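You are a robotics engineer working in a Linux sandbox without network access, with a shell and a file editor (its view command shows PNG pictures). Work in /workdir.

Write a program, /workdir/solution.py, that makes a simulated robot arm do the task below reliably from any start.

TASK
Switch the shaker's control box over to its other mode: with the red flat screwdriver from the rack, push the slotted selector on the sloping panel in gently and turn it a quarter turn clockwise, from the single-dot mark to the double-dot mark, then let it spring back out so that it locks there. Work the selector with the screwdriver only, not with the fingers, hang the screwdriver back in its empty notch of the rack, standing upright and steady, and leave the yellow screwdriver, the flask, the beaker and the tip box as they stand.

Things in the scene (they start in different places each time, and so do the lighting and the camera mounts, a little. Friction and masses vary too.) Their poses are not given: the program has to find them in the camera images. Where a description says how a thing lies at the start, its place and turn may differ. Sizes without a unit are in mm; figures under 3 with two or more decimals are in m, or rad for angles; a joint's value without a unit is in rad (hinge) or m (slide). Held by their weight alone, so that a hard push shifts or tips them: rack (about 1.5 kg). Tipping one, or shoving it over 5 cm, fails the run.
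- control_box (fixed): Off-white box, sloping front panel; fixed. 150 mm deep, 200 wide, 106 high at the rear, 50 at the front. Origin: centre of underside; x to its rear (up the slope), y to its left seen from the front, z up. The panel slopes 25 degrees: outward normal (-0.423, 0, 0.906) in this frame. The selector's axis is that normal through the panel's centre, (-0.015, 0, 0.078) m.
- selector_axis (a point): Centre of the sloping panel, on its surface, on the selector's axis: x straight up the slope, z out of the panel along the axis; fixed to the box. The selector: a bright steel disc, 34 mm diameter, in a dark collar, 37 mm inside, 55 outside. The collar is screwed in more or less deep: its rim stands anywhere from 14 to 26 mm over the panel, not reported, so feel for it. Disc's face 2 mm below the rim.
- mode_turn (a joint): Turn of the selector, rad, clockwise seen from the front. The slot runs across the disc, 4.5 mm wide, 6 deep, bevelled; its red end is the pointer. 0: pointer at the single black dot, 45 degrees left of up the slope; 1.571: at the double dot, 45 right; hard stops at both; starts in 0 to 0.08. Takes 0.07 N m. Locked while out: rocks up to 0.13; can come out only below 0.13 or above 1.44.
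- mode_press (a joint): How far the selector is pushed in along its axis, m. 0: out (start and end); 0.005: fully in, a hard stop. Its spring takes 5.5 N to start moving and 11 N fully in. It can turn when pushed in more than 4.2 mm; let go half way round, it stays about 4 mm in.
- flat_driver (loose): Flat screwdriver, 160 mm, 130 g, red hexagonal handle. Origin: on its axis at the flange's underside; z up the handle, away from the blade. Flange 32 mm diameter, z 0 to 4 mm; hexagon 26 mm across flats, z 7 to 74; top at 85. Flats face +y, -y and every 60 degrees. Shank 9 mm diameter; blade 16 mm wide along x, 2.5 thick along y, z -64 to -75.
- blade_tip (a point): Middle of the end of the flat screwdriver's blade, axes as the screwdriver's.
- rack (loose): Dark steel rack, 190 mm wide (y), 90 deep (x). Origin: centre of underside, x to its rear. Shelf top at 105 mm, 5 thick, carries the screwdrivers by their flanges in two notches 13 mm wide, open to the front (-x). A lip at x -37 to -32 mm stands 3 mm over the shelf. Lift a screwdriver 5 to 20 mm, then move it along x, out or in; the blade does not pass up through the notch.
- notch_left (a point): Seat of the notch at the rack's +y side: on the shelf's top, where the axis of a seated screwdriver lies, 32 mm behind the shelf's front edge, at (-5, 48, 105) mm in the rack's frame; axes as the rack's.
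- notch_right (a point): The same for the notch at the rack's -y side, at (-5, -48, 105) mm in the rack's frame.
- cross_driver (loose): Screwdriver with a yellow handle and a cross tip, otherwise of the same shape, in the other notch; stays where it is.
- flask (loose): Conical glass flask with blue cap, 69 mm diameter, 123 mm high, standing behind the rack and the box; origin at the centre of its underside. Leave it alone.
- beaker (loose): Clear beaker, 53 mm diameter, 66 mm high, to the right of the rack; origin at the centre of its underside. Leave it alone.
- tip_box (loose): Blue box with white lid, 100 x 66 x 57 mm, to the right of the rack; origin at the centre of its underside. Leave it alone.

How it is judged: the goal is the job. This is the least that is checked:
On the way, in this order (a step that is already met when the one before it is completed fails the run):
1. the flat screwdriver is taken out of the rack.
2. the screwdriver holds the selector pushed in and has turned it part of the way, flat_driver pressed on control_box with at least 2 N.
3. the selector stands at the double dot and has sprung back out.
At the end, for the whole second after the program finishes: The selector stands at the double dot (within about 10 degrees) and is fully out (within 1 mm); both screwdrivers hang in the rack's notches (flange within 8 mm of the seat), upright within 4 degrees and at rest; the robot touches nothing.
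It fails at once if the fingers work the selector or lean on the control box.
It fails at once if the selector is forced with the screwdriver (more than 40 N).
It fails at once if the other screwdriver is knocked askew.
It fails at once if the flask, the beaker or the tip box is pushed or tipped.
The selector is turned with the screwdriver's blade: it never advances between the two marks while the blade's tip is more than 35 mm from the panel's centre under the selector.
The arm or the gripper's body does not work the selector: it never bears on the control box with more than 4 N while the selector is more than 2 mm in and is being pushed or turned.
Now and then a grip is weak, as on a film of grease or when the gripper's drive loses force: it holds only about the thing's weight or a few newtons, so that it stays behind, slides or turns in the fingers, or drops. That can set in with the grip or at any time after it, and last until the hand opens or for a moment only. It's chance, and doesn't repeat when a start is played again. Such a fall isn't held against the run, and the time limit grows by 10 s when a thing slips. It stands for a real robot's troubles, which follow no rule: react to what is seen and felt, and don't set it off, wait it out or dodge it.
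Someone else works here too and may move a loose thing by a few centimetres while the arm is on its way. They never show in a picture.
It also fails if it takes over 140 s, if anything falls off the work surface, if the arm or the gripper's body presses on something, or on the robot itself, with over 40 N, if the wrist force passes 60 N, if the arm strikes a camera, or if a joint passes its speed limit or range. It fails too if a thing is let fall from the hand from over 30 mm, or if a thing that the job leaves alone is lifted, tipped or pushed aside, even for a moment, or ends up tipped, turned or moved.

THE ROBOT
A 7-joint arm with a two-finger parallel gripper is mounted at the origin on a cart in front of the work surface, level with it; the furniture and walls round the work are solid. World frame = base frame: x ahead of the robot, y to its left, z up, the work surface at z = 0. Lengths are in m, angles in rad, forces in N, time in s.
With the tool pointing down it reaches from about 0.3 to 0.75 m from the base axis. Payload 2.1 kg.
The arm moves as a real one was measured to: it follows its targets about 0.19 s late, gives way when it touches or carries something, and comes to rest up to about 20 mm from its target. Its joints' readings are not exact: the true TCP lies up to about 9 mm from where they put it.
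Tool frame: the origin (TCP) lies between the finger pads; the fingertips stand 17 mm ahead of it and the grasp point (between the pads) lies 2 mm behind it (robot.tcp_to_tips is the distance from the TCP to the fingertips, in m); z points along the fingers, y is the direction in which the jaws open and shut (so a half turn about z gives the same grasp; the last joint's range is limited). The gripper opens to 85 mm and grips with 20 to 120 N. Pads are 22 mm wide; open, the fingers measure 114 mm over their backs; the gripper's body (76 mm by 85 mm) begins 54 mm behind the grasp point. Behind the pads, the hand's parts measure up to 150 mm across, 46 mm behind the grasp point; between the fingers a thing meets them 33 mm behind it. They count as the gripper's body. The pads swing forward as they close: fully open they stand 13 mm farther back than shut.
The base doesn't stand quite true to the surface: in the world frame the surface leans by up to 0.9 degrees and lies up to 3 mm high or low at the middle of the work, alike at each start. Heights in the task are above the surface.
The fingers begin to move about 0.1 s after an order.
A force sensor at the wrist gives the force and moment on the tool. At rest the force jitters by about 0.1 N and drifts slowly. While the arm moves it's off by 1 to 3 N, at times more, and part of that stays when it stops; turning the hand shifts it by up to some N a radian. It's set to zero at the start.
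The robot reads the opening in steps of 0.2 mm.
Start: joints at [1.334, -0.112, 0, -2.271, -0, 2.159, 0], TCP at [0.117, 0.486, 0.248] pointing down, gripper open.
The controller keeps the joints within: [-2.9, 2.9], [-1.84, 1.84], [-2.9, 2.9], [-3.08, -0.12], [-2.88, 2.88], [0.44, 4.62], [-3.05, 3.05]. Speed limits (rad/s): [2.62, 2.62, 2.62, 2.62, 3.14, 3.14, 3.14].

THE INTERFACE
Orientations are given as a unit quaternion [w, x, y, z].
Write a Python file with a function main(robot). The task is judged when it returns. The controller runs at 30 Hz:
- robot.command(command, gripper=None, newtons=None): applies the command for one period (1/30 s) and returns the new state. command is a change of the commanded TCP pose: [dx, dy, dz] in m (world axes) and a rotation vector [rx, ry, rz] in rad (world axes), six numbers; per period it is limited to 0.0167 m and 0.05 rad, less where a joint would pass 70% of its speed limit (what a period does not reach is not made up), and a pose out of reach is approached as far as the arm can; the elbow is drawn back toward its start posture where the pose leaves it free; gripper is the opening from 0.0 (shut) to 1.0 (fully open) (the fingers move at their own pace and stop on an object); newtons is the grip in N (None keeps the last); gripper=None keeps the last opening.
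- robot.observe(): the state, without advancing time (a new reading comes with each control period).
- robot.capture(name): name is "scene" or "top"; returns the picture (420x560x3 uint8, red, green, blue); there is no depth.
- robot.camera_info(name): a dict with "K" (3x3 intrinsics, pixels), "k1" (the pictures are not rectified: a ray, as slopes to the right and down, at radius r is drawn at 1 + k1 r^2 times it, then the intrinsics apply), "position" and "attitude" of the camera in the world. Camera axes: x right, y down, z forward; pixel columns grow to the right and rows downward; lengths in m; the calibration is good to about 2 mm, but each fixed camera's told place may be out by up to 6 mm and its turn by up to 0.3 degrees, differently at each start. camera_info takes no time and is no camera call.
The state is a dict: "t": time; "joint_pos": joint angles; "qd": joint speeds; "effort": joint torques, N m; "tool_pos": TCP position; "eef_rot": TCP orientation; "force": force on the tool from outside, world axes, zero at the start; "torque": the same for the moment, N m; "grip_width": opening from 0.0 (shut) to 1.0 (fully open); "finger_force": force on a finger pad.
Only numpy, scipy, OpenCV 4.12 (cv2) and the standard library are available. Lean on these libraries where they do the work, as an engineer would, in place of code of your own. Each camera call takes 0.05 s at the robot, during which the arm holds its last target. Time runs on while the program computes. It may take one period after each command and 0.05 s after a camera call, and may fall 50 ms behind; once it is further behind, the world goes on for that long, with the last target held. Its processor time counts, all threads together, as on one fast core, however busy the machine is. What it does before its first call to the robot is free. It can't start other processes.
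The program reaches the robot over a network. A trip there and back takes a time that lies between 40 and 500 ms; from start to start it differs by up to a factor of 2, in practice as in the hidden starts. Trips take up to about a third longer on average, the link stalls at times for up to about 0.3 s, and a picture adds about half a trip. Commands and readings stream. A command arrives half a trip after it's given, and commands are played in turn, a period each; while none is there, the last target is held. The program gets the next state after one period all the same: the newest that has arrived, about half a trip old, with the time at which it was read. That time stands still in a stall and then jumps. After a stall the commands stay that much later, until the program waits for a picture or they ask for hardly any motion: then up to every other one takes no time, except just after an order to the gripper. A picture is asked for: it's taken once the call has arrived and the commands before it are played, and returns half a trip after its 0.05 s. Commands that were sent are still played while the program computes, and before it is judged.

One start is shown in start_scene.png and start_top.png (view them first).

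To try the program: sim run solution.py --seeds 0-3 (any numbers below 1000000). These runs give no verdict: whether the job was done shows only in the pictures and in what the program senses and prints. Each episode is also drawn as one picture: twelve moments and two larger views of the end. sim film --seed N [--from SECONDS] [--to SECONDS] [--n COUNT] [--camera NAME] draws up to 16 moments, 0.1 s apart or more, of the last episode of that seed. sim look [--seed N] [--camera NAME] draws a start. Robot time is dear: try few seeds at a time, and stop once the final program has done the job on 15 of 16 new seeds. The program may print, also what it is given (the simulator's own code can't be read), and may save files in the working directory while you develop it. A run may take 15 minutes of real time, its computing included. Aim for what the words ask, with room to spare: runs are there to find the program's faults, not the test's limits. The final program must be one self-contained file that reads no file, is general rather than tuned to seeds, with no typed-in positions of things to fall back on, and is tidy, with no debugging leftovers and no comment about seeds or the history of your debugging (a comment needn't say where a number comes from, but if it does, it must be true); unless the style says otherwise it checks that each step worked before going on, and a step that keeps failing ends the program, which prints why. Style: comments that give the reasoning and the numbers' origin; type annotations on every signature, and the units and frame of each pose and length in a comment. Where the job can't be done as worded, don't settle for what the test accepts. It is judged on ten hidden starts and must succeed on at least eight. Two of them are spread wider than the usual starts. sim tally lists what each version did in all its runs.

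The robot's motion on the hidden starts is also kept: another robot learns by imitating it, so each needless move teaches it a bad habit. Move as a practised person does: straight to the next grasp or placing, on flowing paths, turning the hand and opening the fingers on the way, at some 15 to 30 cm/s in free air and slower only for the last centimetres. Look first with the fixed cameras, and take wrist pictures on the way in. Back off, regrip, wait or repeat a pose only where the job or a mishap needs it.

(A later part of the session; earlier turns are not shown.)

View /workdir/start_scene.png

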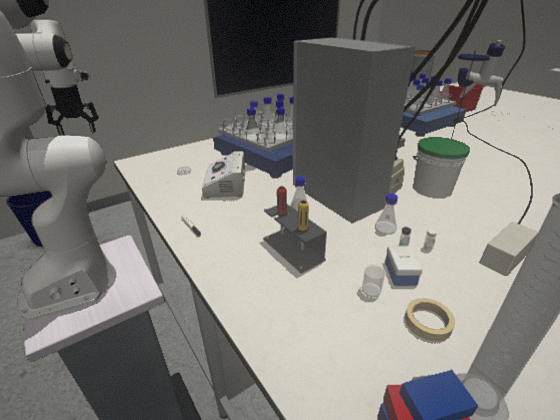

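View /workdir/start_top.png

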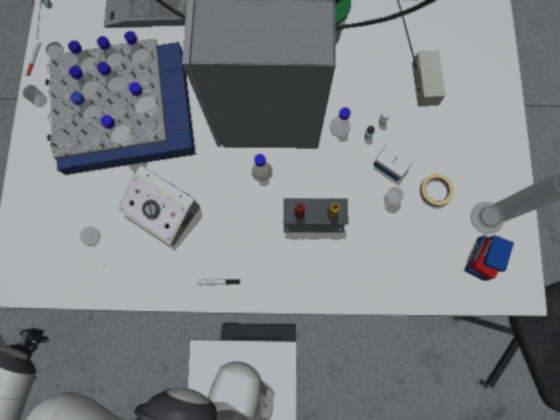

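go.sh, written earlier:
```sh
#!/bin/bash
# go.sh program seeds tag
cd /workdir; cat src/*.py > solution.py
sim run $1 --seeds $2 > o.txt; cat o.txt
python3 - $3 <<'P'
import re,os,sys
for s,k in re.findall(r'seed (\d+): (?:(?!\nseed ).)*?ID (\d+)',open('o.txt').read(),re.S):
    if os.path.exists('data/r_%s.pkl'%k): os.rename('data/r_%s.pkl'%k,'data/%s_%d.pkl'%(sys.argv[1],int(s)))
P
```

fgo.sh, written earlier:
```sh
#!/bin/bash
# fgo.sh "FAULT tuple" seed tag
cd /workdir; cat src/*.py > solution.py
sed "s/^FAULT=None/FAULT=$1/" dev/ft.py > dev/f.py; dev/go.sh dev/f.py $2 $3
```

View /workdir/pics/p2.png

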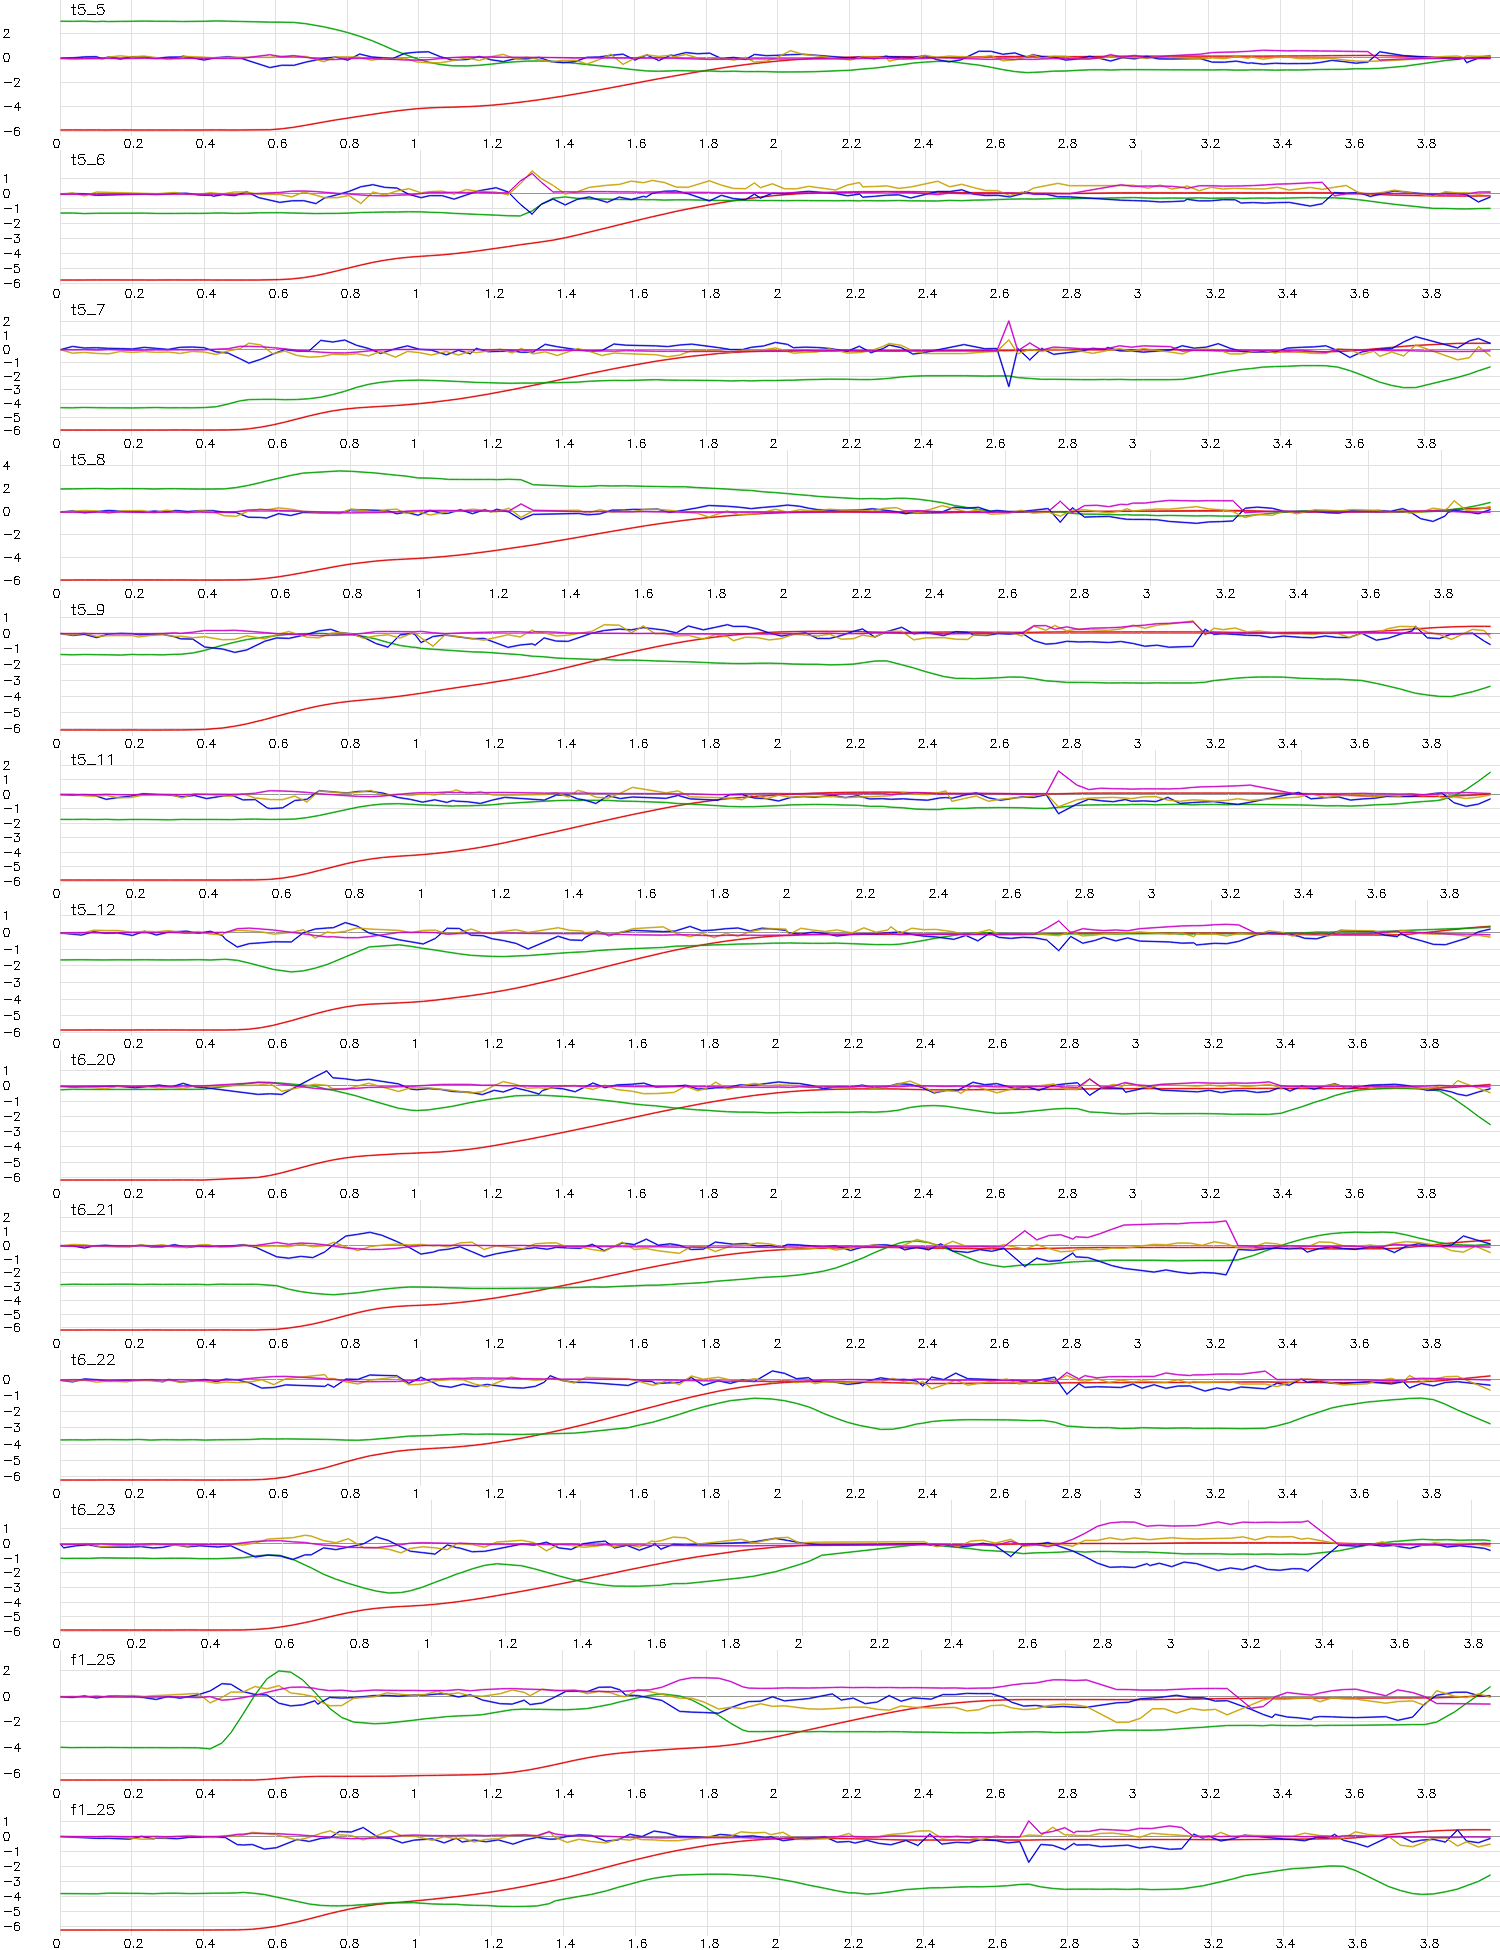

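```bash
cd /workdir && export OMP_NUM_THREADS=1 && python3 - <<'P'
s=open('dev/ev.py').read()
s=s.replace("k=np.argmax(g[:,0]); ref=g[k]","k=np.argmax(g[:,0]>g[0,0]+.03); ref=g[k]+(.03,0,0); j=np.argmax(pos[:,0]>ref[0]-.035); print(f,'start',((pos[0]-ref)*1e3).round(1),'at mouth',((pos[j]-ref)*1e3).round(1),'goal start',((g[0]-ref)*1e3).round(1))")
open('dev/ev.py','w').write(s)
P
python3 dev/ev.py t5_5 t5_6 t5_7 t5_8 t5_9 t5_11 t5_12 t6_20 t6_21 t6_22 t6_23 f1_25 f1_24
```

```text
t5_5 start [-59.    3.8   0.2] at mouth [-34.2   0.5   2.1] goal start [-60.2   1.    0.4]
t5_6 start [-57.5  -0.8   3.3] at mouth [-33.9  -1.    0.9] goal start [-60.1   0.2   0.7]
t5_7 start [-59.5  -1.8   2.7] at mouth [-34.6   0.    1.3] goal start [-60.1  -0.7   0.6]
t5_8 start [-57.2   1.6   1.7] at mouth [-34.1   2.4   2. ] goal start [-60.6   0.5  -1. ]
t5_9 start [-59.4   0.7   0.4] at mouth [-33.9   1.    2.9] goal start [-60.4   0.8  -1.1]
t5_11 start [-61.4  -1.9   1. ] at mouth [-29.9  -0.6   1.6] goal start [-61.7  -0.    1.1]
t5_12 start [-59.6  -1.1   2.1] at mouth [-34.5  -0.9   0.9] goal start [-60.1  -0.4   1.1]
t6_20 start [-59.1   1.2   0.1] at mouth [-34.    0.8   2.4] goal start [-60.4   1.5  -1.2]
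t6_21 start [-60.9  -1.2   1.7] at mouth [-34.2  -1.4   2.4] goal start [-60.1  -0.    0.4]
t6_22 start [-61.3  -1.5   2.2] at mouth [-33.6  -1.1   1.9] goal start [-60.4   0.4  -0.1]
t6_23 start [-58.2   1.1   1.4] at mouth [-34.7   0.7   2. ] goal start [-60.2   0.4   0.2]
f1_25 start [-60.7  -3.5  -0.1] at mouth [-34.5   0.5   0.5] goal start [-60.1  -3.5  -0.3]
f1_25 start [-61.3  -0.8   1.7] at mouth [-33.7  -1.7   2.1] goal start [-60.3   0.4  -0.3]
f1_24 start [-61.2   7.1 -19.7] at mouth [-33.2   0.7   1.1] goal start [-61.2   7.3 -21. ]
```

```bash
cd /workdir && export OMP_NUM_THREADS=1 && python3 - <<'P'
import sys; sys.path.insert(0,'dev')
from ed import *
J='src/d_job.py'; V='src/b_vision.py'
edit(V,'''        self.held, self.lying = None, ways[np.argmax(self.steel_seen(top, ways))]
        self.belief.reset(DRIVER, 0, (0.006, 0.006, 0.006, 0.1, 0.1, 0.001))
        return absorb(self.belief, [make(picture, 2) for make in (self.handle_sighting, self.shank_sighting)
                                    for picture in (top, side_view)])[0] > 0.5
''','''        shanks = [sum(self.new_stripe(picture, way) for picture in (top, side_view)) for way in ways]
        print('shanks', shanks)  #DBG
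        self.held, self.lying = None, ways[np.argmax(shanks)]
        self.belief.reset(DRIVER, 0, (0.006, 0.006, 0.006, 0.1, 0.1, 0.001))
        fits = absorb(self.belief, [make(picture, 2) for make in (self.handle_sighting, self.shank_sighting)
                                    for picture in (top, side_view)])
        print('fits', fits)  #DBG
        return max(fits[:2]) > 0.5 and max(shanks) > 1.5 * min(shanks)
''',
'''    def find_fallen(self''','''    def new_stripe(self, picture: Picture, driver: Array) -> float:
        """Contrast (grey levels) of whatever has come to lie along the shank of a screwdriver at a world pose."""
        points = carry(driver, vector(0, 0, np.linspace(-0.008, -0.050, 15)))
        pixels = picture.project(self.state, points)[0]
        across = (pixels[-1] - pixels[0])[::-1] * (1, -1) / (np.linalg.norm(pixels[-1] - pixels[0]) + 1e-6)
        strip = pixels + np.arange(-4, 5)[:, None, None] * across
        change = picture.sample("light", strip) - self.backdrop[picture.name].sample("light", strip)
        shown = ~hidden(picture, self.state, points, self.screens(picture, "rack", "red"))
        return float(np.mean(shown) * np.ptp(np.median(change[:, shown], 1))) if shown.any() else 0.0

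    def find_fallen(self''',
'def follow_held(self, side_view: Picture, suspect: bool)','def follow_held(self, pictures: Sequence[Picture], suspect: bool)',
'''        def sightings(reach: int) -> list[Sighting]:
            return [self.handle_sighting(side_view, reach), self.shank_sighting(side_view, reach)]

        before''','''        def sightings(reach: int) -> list[Sighting]:
            return [self.shank_sighting(side_view, reach), *(self.handle_sighting(p, reach) for p in pictures)]

        side_view = pictures[-1]
        before''',
'''        handle_fit, shank_fit = absorb(self.belief, sightings(1))
        if handle_fit < 0.3:''','''        shank_fit, *handle_fits = absorb(self.belief, sightings(1))
        if max(handle_fits) < 0.3:''',
'''"""Update the screwdriver's pose in the hand; returns whether it has slipped there.''','''"""Update the screwdriver's pose in the hand from pictures, the side view last; returns whether it slipped.''')
edit(J,'def check_held(self, side_view: Picture)','def check_held(self, pictures: Sequence[Picture])','follow_held(side_view, suspect)','follow_held(pictures, suspect)',
'self.check_held(self.look()[-1])','self.check_held(self.look())',
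'if self.check_held(pictures[-1]) or self.grip_is_weak():','if self.check_held(pictures) or self.grip_is_weak():',
'''            top, side_view = self.look("top")
            slipped = self.check_held(side_view)
            moved = scene.follow_rack([top, side_view])
            self.read_selector([top, side_view])
            print('front', slipped, moved, scene.selector_turn(top),''','''            pictures = self.look("top")
            slipped, moved = self.check_held(pictures), scene.follow_rack(pictures)
            self.read_selector(pictures)
            print('front', slipped, moved, scene.selector_turn(pictures[0]),''',
'self.enter_notch(turn)','self.enter_notch(turn, slipped or moved or self.rehang or self.aside != 0)',
'''            pictures = self.look()
            if not self.hand_is_empty():
                self.check_held(pictures[-1])
''','''            pictures = self.look("top")
            if not self.hand_is_empty():
                self.check_held(pictures)
''',
'return self.as_read(self.tool_over_seat((x, 0, z), turn))','return self.as_read(self.tool_over_seat((x, self.aside, z), turn))',
'''        self.way_out: list''','''        self.aside = 0.0  # m, the rack's y: from where the notch is seen to where it is felt
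        self.way_out: list''',
'''        self.grasp_heading, self.blade_misfits = heading(goal[:3, 0]), np.zeros(3)''','''        self.grasp_heading, self.blade_misfits, self.aside = heading(goal[:3, 0]), np.zeros(3), 0.0''')
between(J,'    def enter_notch(','    def set_down(','''    def enter_notch(self, turn: float, unsure: bool) -> None:
        """Move the shank into the notch; if unsure of its place, try the opening gently first."""
        arm, driver = self.arm, self.in_hand()
        axes = self.scene.seat_pose(self.scene.state)[:3, :3]

        def at(x: float) -> Array:
            return self.as_read(self.tool_over_seat((x, self.aside, LIFT), turn))

        def force() -> Array:
            return (arm.force(6) - free) @ axes

        def blocked() -> bool:
            return force()[0] < -1.6 or self.hand_is_empty()  # pushed at one end the rack yields to 2.5 N (measured)

        if unsure:
            # The shank would touch the shelf's edge at x = -36.5 mm. Going only 7 mm beyond it
            # until the readings have caught up, a miss barely moves the rack.
            self.carry_along([(at(-OUT), 0.05), (at(-0.044), 0.03)])
            arm.settle(driver)
            free = arm.force(6)
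            entered = (arm.glide([(at(-0.029), 0.015)], driver, halt=blocked) and not arm.wait(arm.delay, blocked)
                       and arm.glide([(at(-0.002), 0.03)], driver, halt=blocked))
        else:
            free = arm.force(6)
            entered = arm.glide([(at(-0.045), 0.03), (at(-0.002), 0.027)], driver, halt=blocked)
        if not entered:
            print('blocked', self.off_seat(self.scene.state) * 1e3, force(), arm.state['t'])  #DBG
            toward_opening = np.copysign(0.003, force()[1])  # as the notch's corner pushes the shank
            arm.glide([(at(-OUT), 0.06)], driver)
            self.aside += toward_opening
            raise Mishap("the shank has missed the notch")

''')
edit('src/c_arm.py','''    def wait(self, seconds: float) -> None:
        for _ in range(round(seconds / PERIOD)):
            self.step(self.goal)
''','''    def wait(self, seconds: float, until: Callable[[], bool] | None = None) -> bool:
        """Hold still; True if until() ended the wait."""
        for _ in range(round(seconds / PERIOD)):
            self.step(self.goal)
            if until is not None and until():
                return True
        return False

    def settle(self, about: Array) -> None:
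        """Wait, 2 s at most, for the origin of a frame (tool frame) to come within a millimetre of its goal."""
        def arrived() -> bool:
            return np.linalg.norm(gap(self.goal @ about, self.tool @ about)[:3]) < 0.001

        self.wait(2.0, arrived)
''')
P
sed -i 's/s.follow_held(P\[\([0-9]\)\],False)/s.follow_held([P[\1]],False)/g' dev/bias2.py
python3 dev/fv.py; python3 - <<'P'
import sys; sys.path.insert(0,'dev')
from lib import *
from pv import pics
import copy
P=pics('f1_24')
for idx in ([19],[21,22],[20]):
    s=copy.deepcopy(P[19].scene); s.backdrop={'top':P[0],'scene':P[1]}; print(s.state[S.RACK]*1e3); t=time.time(); print(idx,s.follow_rack([P[i] for i in idx]),s.state[S.RACK]*1e3,time.time()-t,S.absorb(s.belief,[s.rack_sighting(P[idx[-1]],0)],1))
print(P[-1].scene.state[S.RACK]*1e3, P[20].scene.state[S.RACK]*1e3)
P
```

View /workdir/pics/m.png

```text
shanks [156.01722717285156, 2.0672149658203125]
fits [0.7205882352941176, 0.7111111111111111, 0.05455156210727034, 0.48484848484848486]
f1_24 6 True [ 0.3  -0.36  0.01] [-0.56 -0.83 -0.01] 0.09
f1_24 13 False [ 0.42 -0.3   0.1 ] [-0. -0.  1.] 0.00
shanks [203.61846160888672, 35.90234375]
fits [0.9141632160343764, 0.9032258064516129, 0.7848013480929468, 0.5]
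f1_24 15 True [ 0.41 -0.21  0.13] [ 0.11 -0.99 -0.06] 0.07
shanks [175.84204864501953, 4.7510986328125]
fits [0.8226831250648168, 0.8157894736842105, 0.1178325180871582, 0.03465286347534179]
f1_24 21 True [ 0.46 -0.37  0.01] [-0.8  -0.6  -0.03] 0.08
shanks [167.0705795288086, 1.256500244140625]
fits [0.6933614409689811, 0.8190944439919496, 0.2658986773083496, 0.2645163029899781]
f1_24 23 True [ 0.46 -0.37  0.01] [-0.8  -0.59 -0.05] 0.07
shanks [31.945877075195312, 62.07371520996094]
fits [0.6307368110141152, 0.7721518987341772, 0.0, 0.2133802671506727]
f1_25 10 True [ 0.27 -0.31  0.02] [ 0.88  0.47 -0.02] 0.13
shanks [56.39640808105469, 26.753585815429688]
fits [0.6507936507936508, 0.8928571428571429, 0.0, 0.0]
t4_3 18 True [ 0.6  -0.14  0.02] [-0.89 -0.46 -0.02] 0.12
[ 434.48 -254.6  -176.64]
[19] True [ 456.98 -256.92    8.64] 0.8138623237609863 [1.0]
[ 434.48 -254.6  -176.64]
[21, 22] True [ 481.78 -254.86  217.94] 0.7725245952606201 [0.9634703196347032]
[ 434.48 -254.6  -176.64]
[20] True [ 481.81 -255.83  218.28] 0.2785813808441162 [0.9488052935308359]
[ 481.86 -254.9   217.85] [ 457.14 -256.59    8.38]
```

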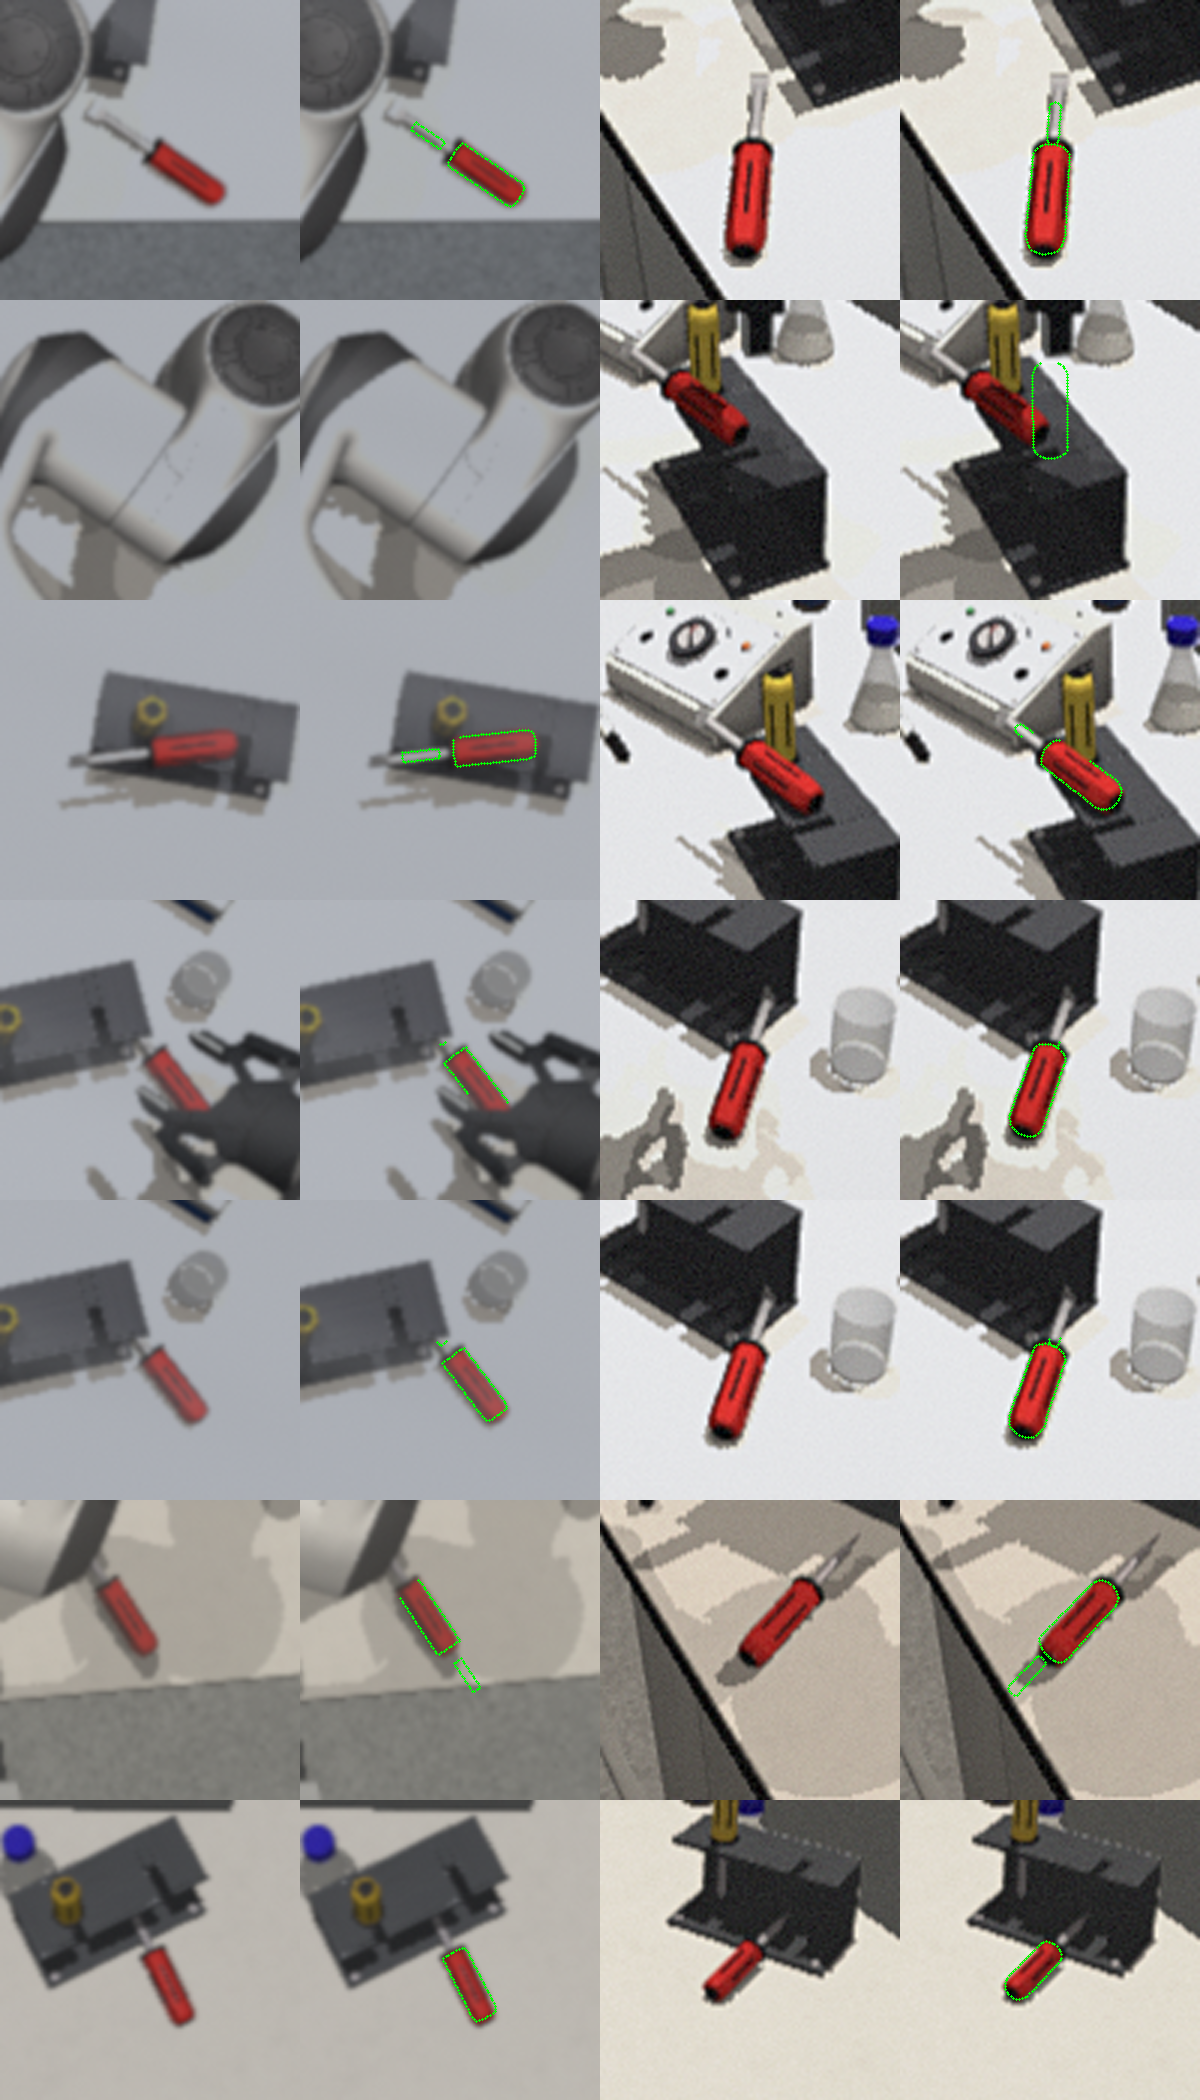

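```bash
cd /workdir && export OMP_NUM_THREADS=1 && python3 - <<'P'
import sys; sys.path.insert(0,'dev')
from ed import *
V='src/b_vision.py'
edit(V,'''        shanks = [sum(self.new_stripe(picture, way) for picture in (top, side_view)) for way in ways]
        print('shanks', shanks)  #DBG
        self.held, self.lying = None, ways[np.argmax(shanks)]
''','''        # At the true end there is the black flange, and beyond it the shank, which a shadow can mimic.
        flange = carry(ways, vector(0, np.linspace(-0.012, 0.012, 7), 0.002))
        evidence = (2 * top.sample("dark", top.project(self.state, flange)[0]).mean(1)
                    + [self.new_stripe(top, way) + self.new_stripe(side_view, way) for way in ways])
        print('ends', evidence, top.sample("dark", top.project(self.state, flange)[0]).mean(1))  #DBG
        self.held, self.lying = None, ways[np.argmax(evidence)]
''','max(shanks) > 1.5 * min(shanks)','np.ptp(evidence) > 30')
P
python3 dev/fv.py
```

```text
ends [  28.33 -245.4 ] [ -63.84 -123.73]
fits [0.7205882352941176, 0.7111111111111111, 0.05455156210727034, 0.48484848484848486]
f1_24 6 True [ 0.3  -0.36  0.01] [-0.56 -0.83 -0.01] 0.08
f1_24 13 False [ 0.42 -0.3   0.1 ] [-0. -0.  1.] 0.00
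ends [  92.57 -136.43] [-55.52 -86.17]
fits [0.9141632160343764, 0.9032258064516129, 0.7848013480929468, 0.5]
f1_24 15 True [ 0.41 -0.21  0.13] [ 0.11 -0.99 -0.06] 0.08
ends [ -55.04 -155.89] [-115.44  -80.32]
fits [0.8226831250648168, 0.8157894736842105, 0.1178325180871582, 0.03465286347534179]
f1_24 21 True [ 0.46 -0.37  0.01] [-0.8  -0.6  -0.03] 0.08
ends [  -9.2  -231.54] [ -88.13 -116.4 ]
fits [0.6933614409689811, 0.8190944439919496, 0.2658986773083496, 0.2645163029899781]
f1_24 23 True [ 0.46 -0.37  0.01] [-0.8  -0.59 -0.05] 0.08
ends [-134.11 -144.83] [ -83.03 -103.45]
fits [0.6046907531002647, 0.9493670886075949, 0.0, 0.2697936384748332]
f1_25 10 False [ 0.34 -0.27  0.01] [-0.88 -0.47 -0.03] 0.07
ends [-129.52 -152.76] [-92.96 -89.75]
fits [0.6507936507936508, 0.8928571428571429, 0.0, 0.0]
t4_3 18 False [ 0.6  -0.14  0.02] [-0.89 -0.46 -0.02] 0.07
```

```bash
cd /workdir && export OMP_NUM_THREADS=1 && cat >> dev/fv.py <<'P'
rows=[]
for f,i in cases:
    P=pics(f); s=copy.deepcopy(P[i].scene); s.backdrop={'top':P[0],'scene':P[1]}; s.seat_driver(); s.find_fallen(P[i],P[i+1])
    if s.lying is None: continue
    x=s.state; d=s.driver_pose(x,P[i].joints); z=np.arange(-.03,.11,.001); cols=[]
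    for p in P[i:i+2]:
        pts=S.carry(d,S.vector(0,np.linspace(-.011,.011,7)[:,None],z).reshape(-1,3)); px=p.project(x,pts)[0]
        L=p.sample('light',px).reshape(7,-1); R=p.sample('red',px).reshape(7,-1)
        cols+=[L.mean(0),R.mean(0)]
    rows.append((f+' %d'%i,z*1e3,np.array(cols).T))
plot('pics/p2.png',rows,H=220)
P
python3 dev/fv.py >/dev/null
```

View /workdir/pics/p2.png

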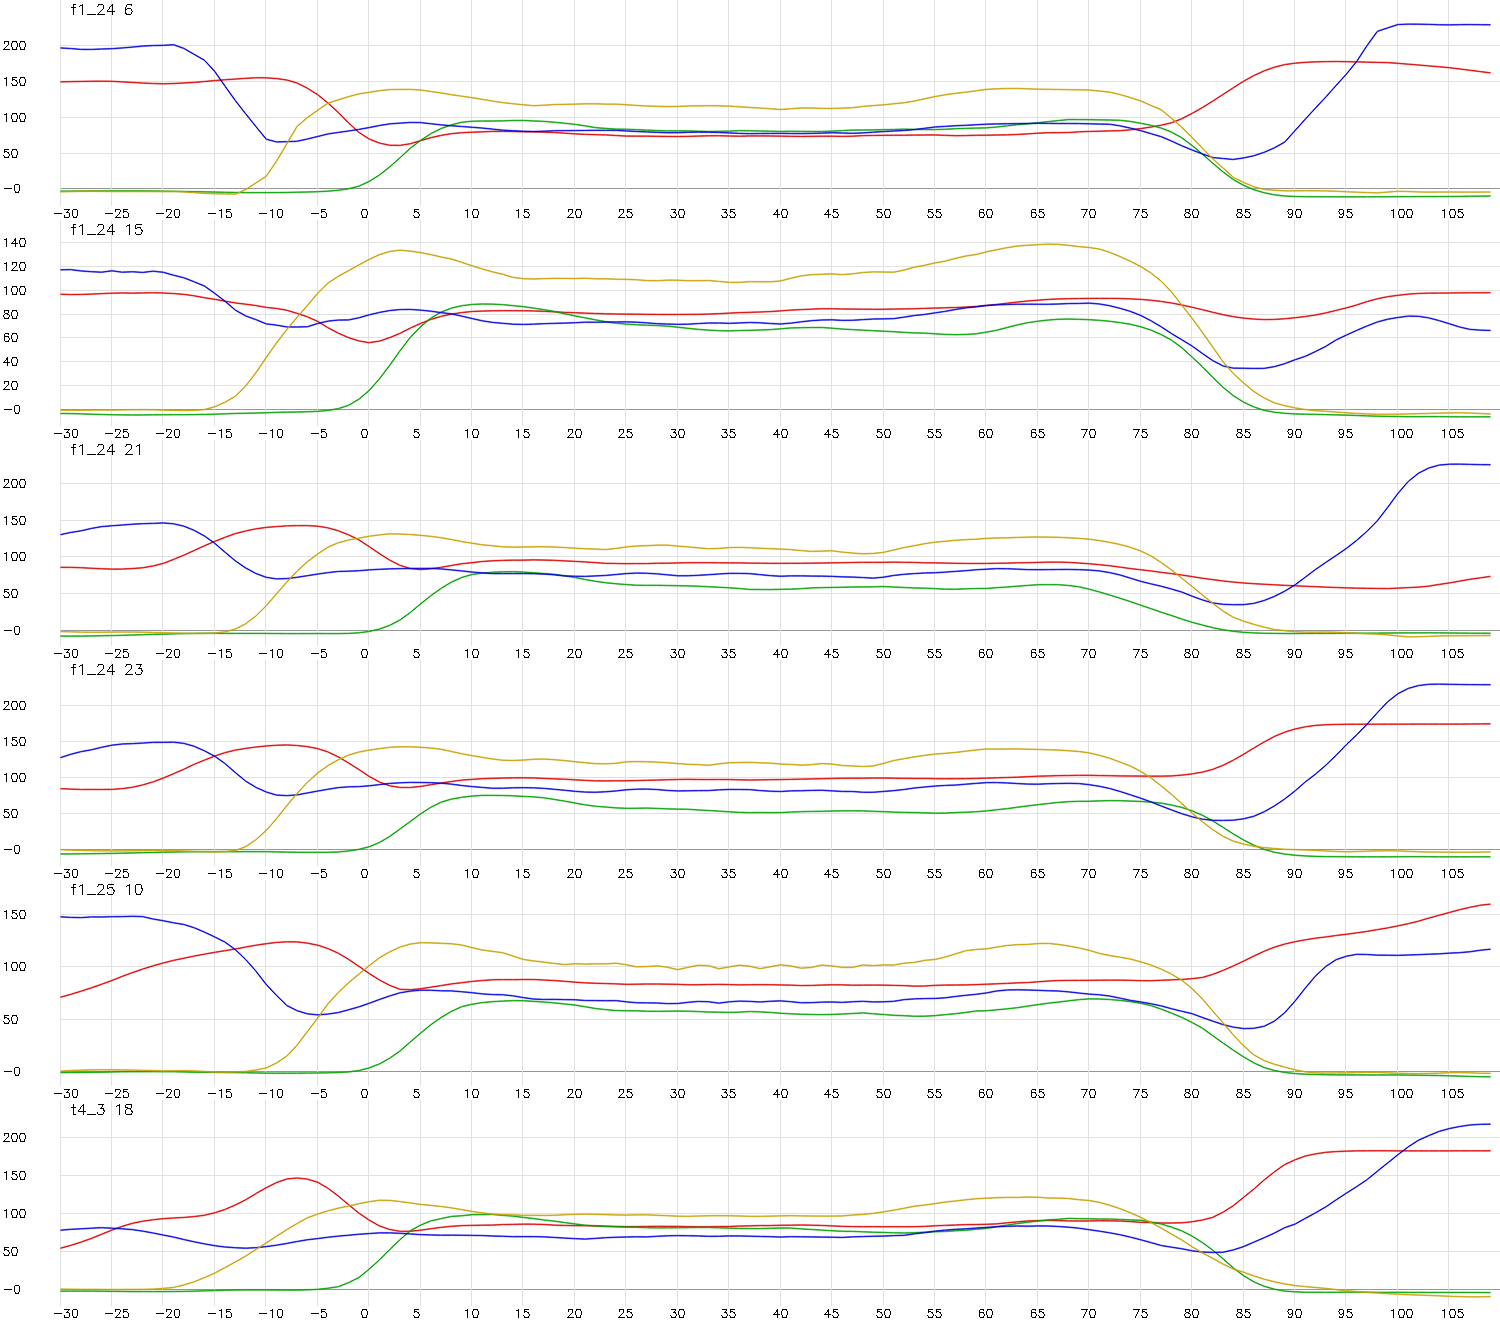

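```bash
cd /workdir && export OMP_NUM_THREADS=1 && cat > dev/fv2.py <<'P'
exec(open('dev/fv.py').read().split('for f,i in cases:')[0])
for f,i in cases:
    P=pics(f); s=copy.deepcopy(P[i].scene); s.backdrop={'top':P[0],'scene':P[1]}; s.seat_driver(); s.find_fallen(P[i],P[i+1])
    if s.lying is None: continue
    x=s.state; d=s.driver_pose(x,P[i].joints); out=[]
    for w in (d,d@S.pose((0,0,.0828),(0,np.pi,0))):
        o=[]
        for p in P[i:i+2]:
            pts=S.carry(w,S.vector(0,0,np.linspace(-.010,-.05,15))); px=p.project(x,pts)[0]
            ac=(px[-1]-px[0])[::-1]*(1,-1)/np.linalg.norm(px[-1]-px[0]); st=px+np.arange(-5,5.1,1)[:,None,None]*ac
            ch=p.sample('light',st)-s.backdrop[p.name].sample('light',st); sh=~S.hidden(p,x,pts,s.screens(p,'rack','red'))
            c2=np.abs(np.mean((ch[2:]-2*ch[1:-1]+ch[:-2])*sh,1))[2:-2].mean()
            o+=[s.steel_seen(p,w),s.new_stripe(p,w),c2]
        p=P[i]; g=S.carry(w,S.vector(0,np.linspace(-.011,.011,7)[:,None],np.arange(0,.0061,.001)).reshape(-1,3))
        o.append(p.sample('light',p.project(x,g)[0]).reshape(7,-1).mean(0).min()); out.append(np.array(o))
    print(f,i,out[0].round(),out[1].round())
P
python3 dev/fv2.py | grep -v "^ends\|^fits"
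```

```text
f1_24 6 [23. 58. 11.  5. 89. 29. 61.] [-0.  1.  0. -1.  2.  1. 89.]
f1_24 15 [ 37. 100.  22.  40. 115.  34.  56.] [ 0.  7.  1. -0. 30.  3. 80.]
f1_24 21 [ -3.  21.   3.  14. 140.  26.  84.] [-0.  0.  0.  1.  4.  3. 69.]
f1_24 23 [ -3.  25.   3.  13. 145.  26.  86.] [  0.   0.   0.   1.   1.   2. 102.]
f1_25 10 [-5.  0.  0. 10. 59. 17. 79.] [-4.  4.  2.  0. 56.  2. 88.]
t4_3 18 [20. 19.  8. 34. 45. 20. 78.] [-4. 19.  0.  6.  3.  6. 89.]
```

```bash
cd /workdir && export OMP_NUM_THREADS=1 && python3 - <<'P'
import sys; sys.path.insert(0,'dev')
from ed import *
V='src/b_vision.py'
between(V,'    def new_stripe(','    def find_fallen(','''    def new_lines(self, picture: Picture, driver: Array) -> float:
        """Sharpness (grey levels) of new lines along the shank of a screwdriver at a world pose.

        Steel has a highlight between dark edges; a shadow, however dark, is blunt.
        """
        points = carry(driver, vector(0, 0, np.linspace(-0.010, -0.050, 15)))
        pixels = picture.project(self.state, points)[0]
        across = (pixels[-1] - pixels[0])[::-1] * (1, -1) / (np.linalg.norm(pixels[-1] - pixels[0]) + 1e-6)
        strip = pixels + np.arange(-3, 4)[:, None, None] * across
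        change = picture.sample("light", strip) - self.backdrop[picture.name].sample("light", strip)
        shown = ~hidden(picture, self.state, points, self.screens(picture, "rack", "red"))
        return float(np.mean(np.abs(np.diff(np.mean(change * shown, 1), 2))))

''')
between(V,'        ways = np.array([pose(middle','    def selector_turn(','''        self.held, self.lying = None, pose(middle, (0, 0, yaw)) @ pose(rotvec=(0, np.pi / 2, 0)) @ pose((0, 0, -0.0414))
        end_for_end = pose((0, 0, 2 * 0.0414), (0, np.pi, 0))  # about the middle of the red part
        ways, shanks = [], []
        for _ in range(2):
            self.belief.reset(DRIVER, 0, (0.006, 0.006, 0.006, 0.1, 0.1, 0.001))
            fit = max(absorb(self.belief, [self.handle_sighting(picture, 2) for picture in (top, side_view)]))
            ways.append(self.driver_pose(self.state, top.joints))
            shanks.append(self.new_lines(top, ways[-1]) + self.new_lines(side_view, ways[-1]))
            self.lying = ways[-1] @ end_for_end
        print('ends', shanks, fit)  #DBG
        self.lying = ways[np.argmax(shanks)]
        self.belief.reset(DRIVER, 0, 0.001)
        return fit > 0.4 and max(shanks) > 2 * min(shanks)

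''')
edit(V,'np.clip(red, 0, 50) @ (1, 1, 1, -1, -1) / 3','np.clip(red, 0, 50) @ (1, 1, 1, -1, -1) / 3')
P
python3 dev/fv.py; dev/fgo.sh "('fly',1,25,40,12)" 24 f2;  dev/fgo.sh "('hang',1,45,40,12)" 26 f2
```

```text
ends [38.12727165222168, 2.585739329457283] 0.8588235294117647
f1_24 6 True [ 0.3  -0.36  0.01] [-0.56 -0.83  0.09] 0.08
f1_24 13 False [ 0.42 -0.3   0.1 ] [-0. -0.  1.] 0.00
ends [56.942426681518555, 4.349045038223267] 0.9115878151331942
f1_24 15 True [ 0.41 -0.21  0.13] [ 0.12 -0.99 -0.06] 0.08
ends [28.981749296188354, 2.398876905441284] 0.8427744805491367
f1_24 21 True [ 0.46 -0.37  0.01] [-0.8  -0.6  -0.04] 0.08
ends [29.599011659622192, 2.5027986317873] 0.7658094116102371
f1_24 23 True [ 0.46 -0.37  0.01] [-0.8  -0.6  -0.04] 0.08
ends [17.759933471679688, 4.403776407241821] 1.0
f1_25 10 True [ 0.34 -0.27  0.01] [-0.87 -0.49  0.01] 0.08
ends [27.292656898498535, 7.271511942148209] 0.8915636744645256
t4_3 18 True [ 0.6  -0.14  0.02] [-0.89 -0.45 -0.03] 0.08
ends [38.12727165222168, 2.585739329457283] 0.8588235294117647
ends [56.942426681518555, 4.349045038223267] 0.9115878151331942
ends [28.981749296188354, 2.398876905441284] 0.8427744805491367
ends [29.599011659622192, 2.5027986317873] 0.7658094116102371
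ends [17.759933471679688, 4.403776407241821] 1.0
ends [27.292656898498535, 7.271511942148209] 0.8915636744645256
seed 24: ran (73.51 s, 1.61 s of it while the program computed)
  peaks (forces smoothed over 0.04 s; joint_speed as a share of its limit): {'wrist_N': 16.82, 'joint_speed': 0.52}
  printed:
    ID 162641
    selector 0.04000000000000001 -1 [0.52 0.09 0.2 ]
    moved False [ 0.43 -0.25 -0.18] [ 0.3  -0.09  0.42 -1.04  0.63 -0.59  2.26]
    grip 25.063056206088994 88.62880647182465 [ 0.11 -0.17 -0.38] [-0.37 -0.31 -0.5   0.03  1.09 -1.52] 8.6083
    lifted False [ 0.98 -0.01 -0.72  0.04  6.44 -0.06] [ 1.55  0.76 11.43] 88.3165286667645
    FAULT 11.875
    12.6 s: the grip weakened
    ends [29.287014484405518, 2.910528466105461] 0.7764705882352941
    picked 0.025904098360655735 88.49218376388308 [-0.32  0.05  1.97] [ 0.97  0.15  0.29 -1.57 -2.37  4.56] 23.0083
    front True False 0.04000000000000001 [ -1.41  -0.21  -0.03   0.06 -98.95  -0.32] [-64.99  -2.55  11.31] 32.6667
    set [-3.59 -0.86  0.94] [-0.35 -0.07  0.98] 39.1833
    seated [-1.16  0.77  0.31  0.01  0.08  0.01] 41.5
    moved False [ 0.43 -0.25 -0.18] [ 0.01  0.37  0.51  0.43  1.11 -0.26  3.59]
    grip 24.894847775175645 88.45956606790423 [-0.33  0.11  0.48] [ 0.53  0.55  0.62  0.32 -1.57 -1.13] 47.8
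    lifted False [ 0.5   0.03  0.76 -0.08 -6.12  0.01] [ 1.14 -2.25 13.21] 88.21858685463667
    blade [35.25 45.64 71.54] [ 0.32  0.05  0.88 -0.16 -5.45 -0.  ] 54.75 -0.11143780287264912
    landed [-0.76  0.38 -3.54] [ 0.07 -0.12  0.3 ] 56.825
    pressed [ 0.75  0.01 -9.14] [ 0.79  0.12 12.68] 57.8833
    turned False 1.7217697799941682 0.093421873324096 [ 2.53 -0.93 -9.19] [ 0.43 -1.43 15.91] 60.5417
    released 5.7014078563683706 [ 2.85 -1.58 -3.14] 61.6667
    front False False 1.5707963267948966 [  0.35   0.06   1.29  -0.11 -11.64  -0.04] [-63.1    0.26  11.94] 67.1417
    set [-2.67 -0.39  2.51] [-0.1   0.13  1.41] 70.0333
    seated [-1.5   0.25 -0.89  0.03 -0.89  0.01] 72.0
    The selector is locked at the double dot and the screwdriver hangs in its notch.
seed 24 drawn, picture: /workdir/pics/film_48_24.png
1 run
seed 26: ran (58.92 s, 2.03 s of it while the program computed)
  peaks (forces smoothed over 0.04 s; joint_speed as a share of its limit): {'wrist_N': 17.88, 'joint_speed': 0.38}
  printed:
    ID 414316
    selector 0.04000000000000001 1 [ 0.55  0.13 -0.07]
    moved False [ 0.41 -0.29 -0.23] [ 1.36 -1.67  1.4   0.36 -0.17  0.55 -0.84]
    grip 24.894847775175645 88.6789761018008 [-0.24 -0.22  2.99] [-0.29 -0.97  0.07 -2.07  0.88 -2.35] 8.225
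    lifted False [-0.06 -0.03 -0.75  0.13  1.71  0.04] [ 1.49  0.27 12.27] 88.26071024872363
    blade [45.92 88.89 74.5 ] [ 0.46  0.03 -0.87  0.02 -1.08  0.13] 14.4917 -0.139659237749864
    landed [-0.44  1.72  1.46] [-0.47  0.31  2.96] 16.425
    pressed [-1.04 -0.07 -9.47] [-0.3  -0.59 12.34] 17.8333
    turned False 1.719108532864824 0.07736459570308268 [ 0.61  0.95 -9.51] [ 0.77  0.27 15.78] 20.5
    released 5.387593341091068 [ 1.77 -0.39 -3.4 ] 21.6917
    FAULT 23.1833
    24.0 s: the grip weakened
    ends [29.459414958953857, 2.6056632548570633] 0.9605263157894737
    picked 0.025904098360655735 88.55188999657912 [-0.25 -0.02  1.38] [ 1.1  -1.07  0.94 -0.84 -0.42  0.37] 40.9667
    front False False 1.5707963267948966 [  2.58  -0.2   -0.94   1.39 -13.65   0.63] [-63.09  -1.7   14.56] 48.7083
    set [-3.   -1.48  3.22] [-0.61  0.52  1.8 ] 55.025
    seated [-2.13  1.2   0.24  0.01 -0.12  0.  ] 57.4
    The selector is locked at the double dot and the screwdriver hangs in its notch.
seed 26 drawn, picture: /workdir/pics/film_49_26.png
1 run
```

View /workdir/pics/film_49_26.png

```bash
cd /workdir && export OMP_NUM_THREADS=1 && sim tally | tail -4; dev/fgo.sh "('press_and_turn',1,60,25.8,None)" 27 f3;  dev/fgo.sh "('take_out',1,30,25.8,None)" 28 f3
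```

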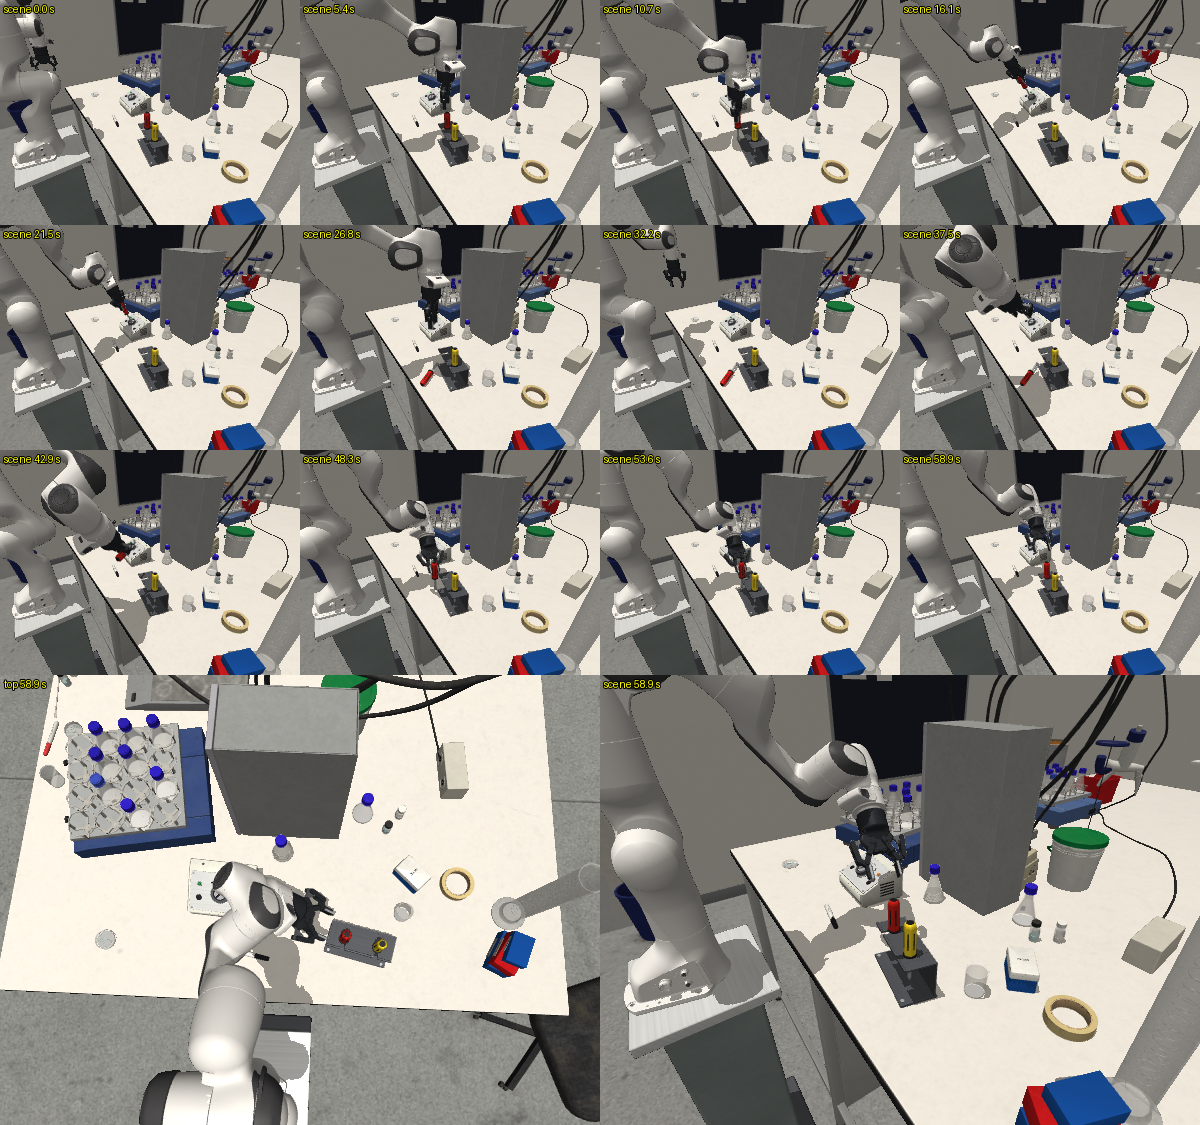

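```text
version 8, dev/t2.py: 14 runs, on seeds 3-12,20-23; peak wrist force 28 N, highest fall 66 mm, largest shift of a thing to be left alone 114 mm
version 9, dev/f.py: 3 runs, on seeds 24-25; peak wrist force 17 N, highest fall 160 mm, largest shift of a thing to be left alone 30 mm
version 10, dev/f.py: 1 runs, on seeds 26; peak wrist force 18 N, highest fall 97 mm, largest shift of a thing to be left alone 0 mm
The program as it stands hasn't run.
seed 27: ran (28.12 s, 0.83 s of it while the program computed)
  peaks (forces smoothed over 0.04 s; joint_speed as a share of its limit): {'wrist_N': 5.8, 'joint_speed': 0.44}
  printed:
    ID 470853
    selector 1.3877787807814457e-17 1 [0.5  0.21 0.31]
    moved False [ 0.47 -0.15 -0.58] [ 0.88  0.69  0.91 -0.12  0.03 -0.01  0.47]
    grip 24.894847775175645 88.1245582876727 [-0.68 -0.13  4.26] [ 0.31 -0.41  0.52 -1.65 -0.75 -2.61] 7.775
    lifted True [ -2.22  -0.01  -5.4    0.04 175.1   -0.  ] [ 8.56  4.17 18.37] 88.23457532795146
    9.1 s: the handle slipped as it was lifted
    stock [ -6.85  -0.01  -0.53   0.03 186.6   -0.02] [ 4.36  3.96 13.62] 88.23107447940856 True
    set [-2.05  0.64  3.03] [-0.75  0.01  3.05] 11.6
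    seated [-6.3  -0.58 -0.84  0.07 -0.03 -0.01] 13.5833
    moved False [ 0.46 -0.15 -0.58] [-0.38  1.26 -0.4  -0.64  2.33 -0.62  2.89]
    grip 25.23126463700234 88.10457821935415 [ 0.59  0.34 -0.98] [-0.12  1.1  -0.19 -1.22  0.86  3.23] 17.7667
    lifted True [ -4.13  -0.01  -5.49  -0.   152.06   0.12] [ 4.5   0.13 19.  ] 88.29207798466086
    19.0 s: the handle slipped as it was lifted
    20.2 s: the red handle is not seen between the fingers
    21.5 s: the red handle is not seen between the fingers
    22.7 s: the red handle is not seen between the fingers
    24.0 s: the red handle is not seen between the fingers
    25.4 s: the red handle is not seen between the fingers
    26.6 s: the red handle is not seen between the fingers
    Stopped: too many mishaps, the last: the red handle is not seen between the fingers
seed 27 drawn, picture: /workdir/pics/film_50_27.png
1 run
seed 28: ran (55.23 s, 0.92 s of it while the program computed)
  peaks (forces smoothed over 0.04 s; joint_speed as a share of its limit): {'wrist_N': 19.81, 'joint_speed': 0.41}
  printed:
    ID 454005
    selector 0.08000000000000004 1 [0.56 0.35 0.24]
    moved False [ 0.47 -0.28  0.45] [ 1.91 -0.58  1.99  0.01 -0.81  0.74 -0.79]
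    grip 25.063056206088994 88.81982129998505 [ 0.08 -0.04  0.86] [-0.27 -1.36  0.01 -1.83 -0.37 -4.05] 8.8167
    lifted False [ 0.26 -0.03 -0.68  0.14 -6.07 -0.03] [ 2.45 -0.65 11.02] 88.34549152292311
    FAULT 10.5167
    11.3 s: the grip weakened
    stock [  1.34  -0.02  -1.59  -0.05 -20.6    0.16] [-60.98   0.93  11.97] 31.42546171322465 True
    front False False 0.060000000000000026 [  1.64  -0.02  -2.27  -0.05 -14.27   0.04] [-61.43  -0.41  12.11] 14.7083
    set [-2.61 -0.24  1.26] [-0.62  0.07  1.34] 20.9
    seated [-0.88  0.39 -0.08 -0.54 -0.36  0.  ] 23.0583
    moved False [ 0.47 -0.28  0.45] [ 1.91  0.33  2.2  -0.94 -0.89 -0.54 -1.38]
    grip 24.894847775175645 88.54886689223349 [-0.26 -0.    1.03] [-0.76  0.74 -1.51  1.27  1.89 -3.43] 26.775
    lifted False [ 2.45 -0.01 -1.74  0.05 -6.29 -0.09] [ 0.94 -2.26 12.39] 88.28569645062089
    blade [73.98 53.12 30.06] [ 2.48  0.03 -1.62 -0.16 -5.3  -0.12] 34.7333 -0.19675628043620955
    landed [-1.7   1.85  1.05] [-0.81  0.07  3.7 ] 37.2667
    pressed [ -0.31   0.47 -10.12] [-0.25 -0.67 14.8 ] 38.7583
    turned False 1.6578072031355924 0.10215095130956098 [  0.03   0.01 -10.06] [-3.42 -0.   21.22] 41.3917
    released 5.954090867909087 [ 0.24 -0.64 -3.93] 42.7167
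    front False False 1.5707963267948966 [ 2.72  0.   -1.75 -0.12 -4.16 -0.05] [-62.53  -1.91  12.58] 48.4167
    set [-3.15  0.42  0.05] [-0.75  0.34  3.11] 51.5333
    seated [-1.93  0.24 -0.42 -0.59 -0.66 -0.01] 53.6833
    The selector is locked at the double dot and the screwdriver hangs in its notch.
seed 28 drawn, picture: /workdir/pics/film_51_28.png
1 run
```

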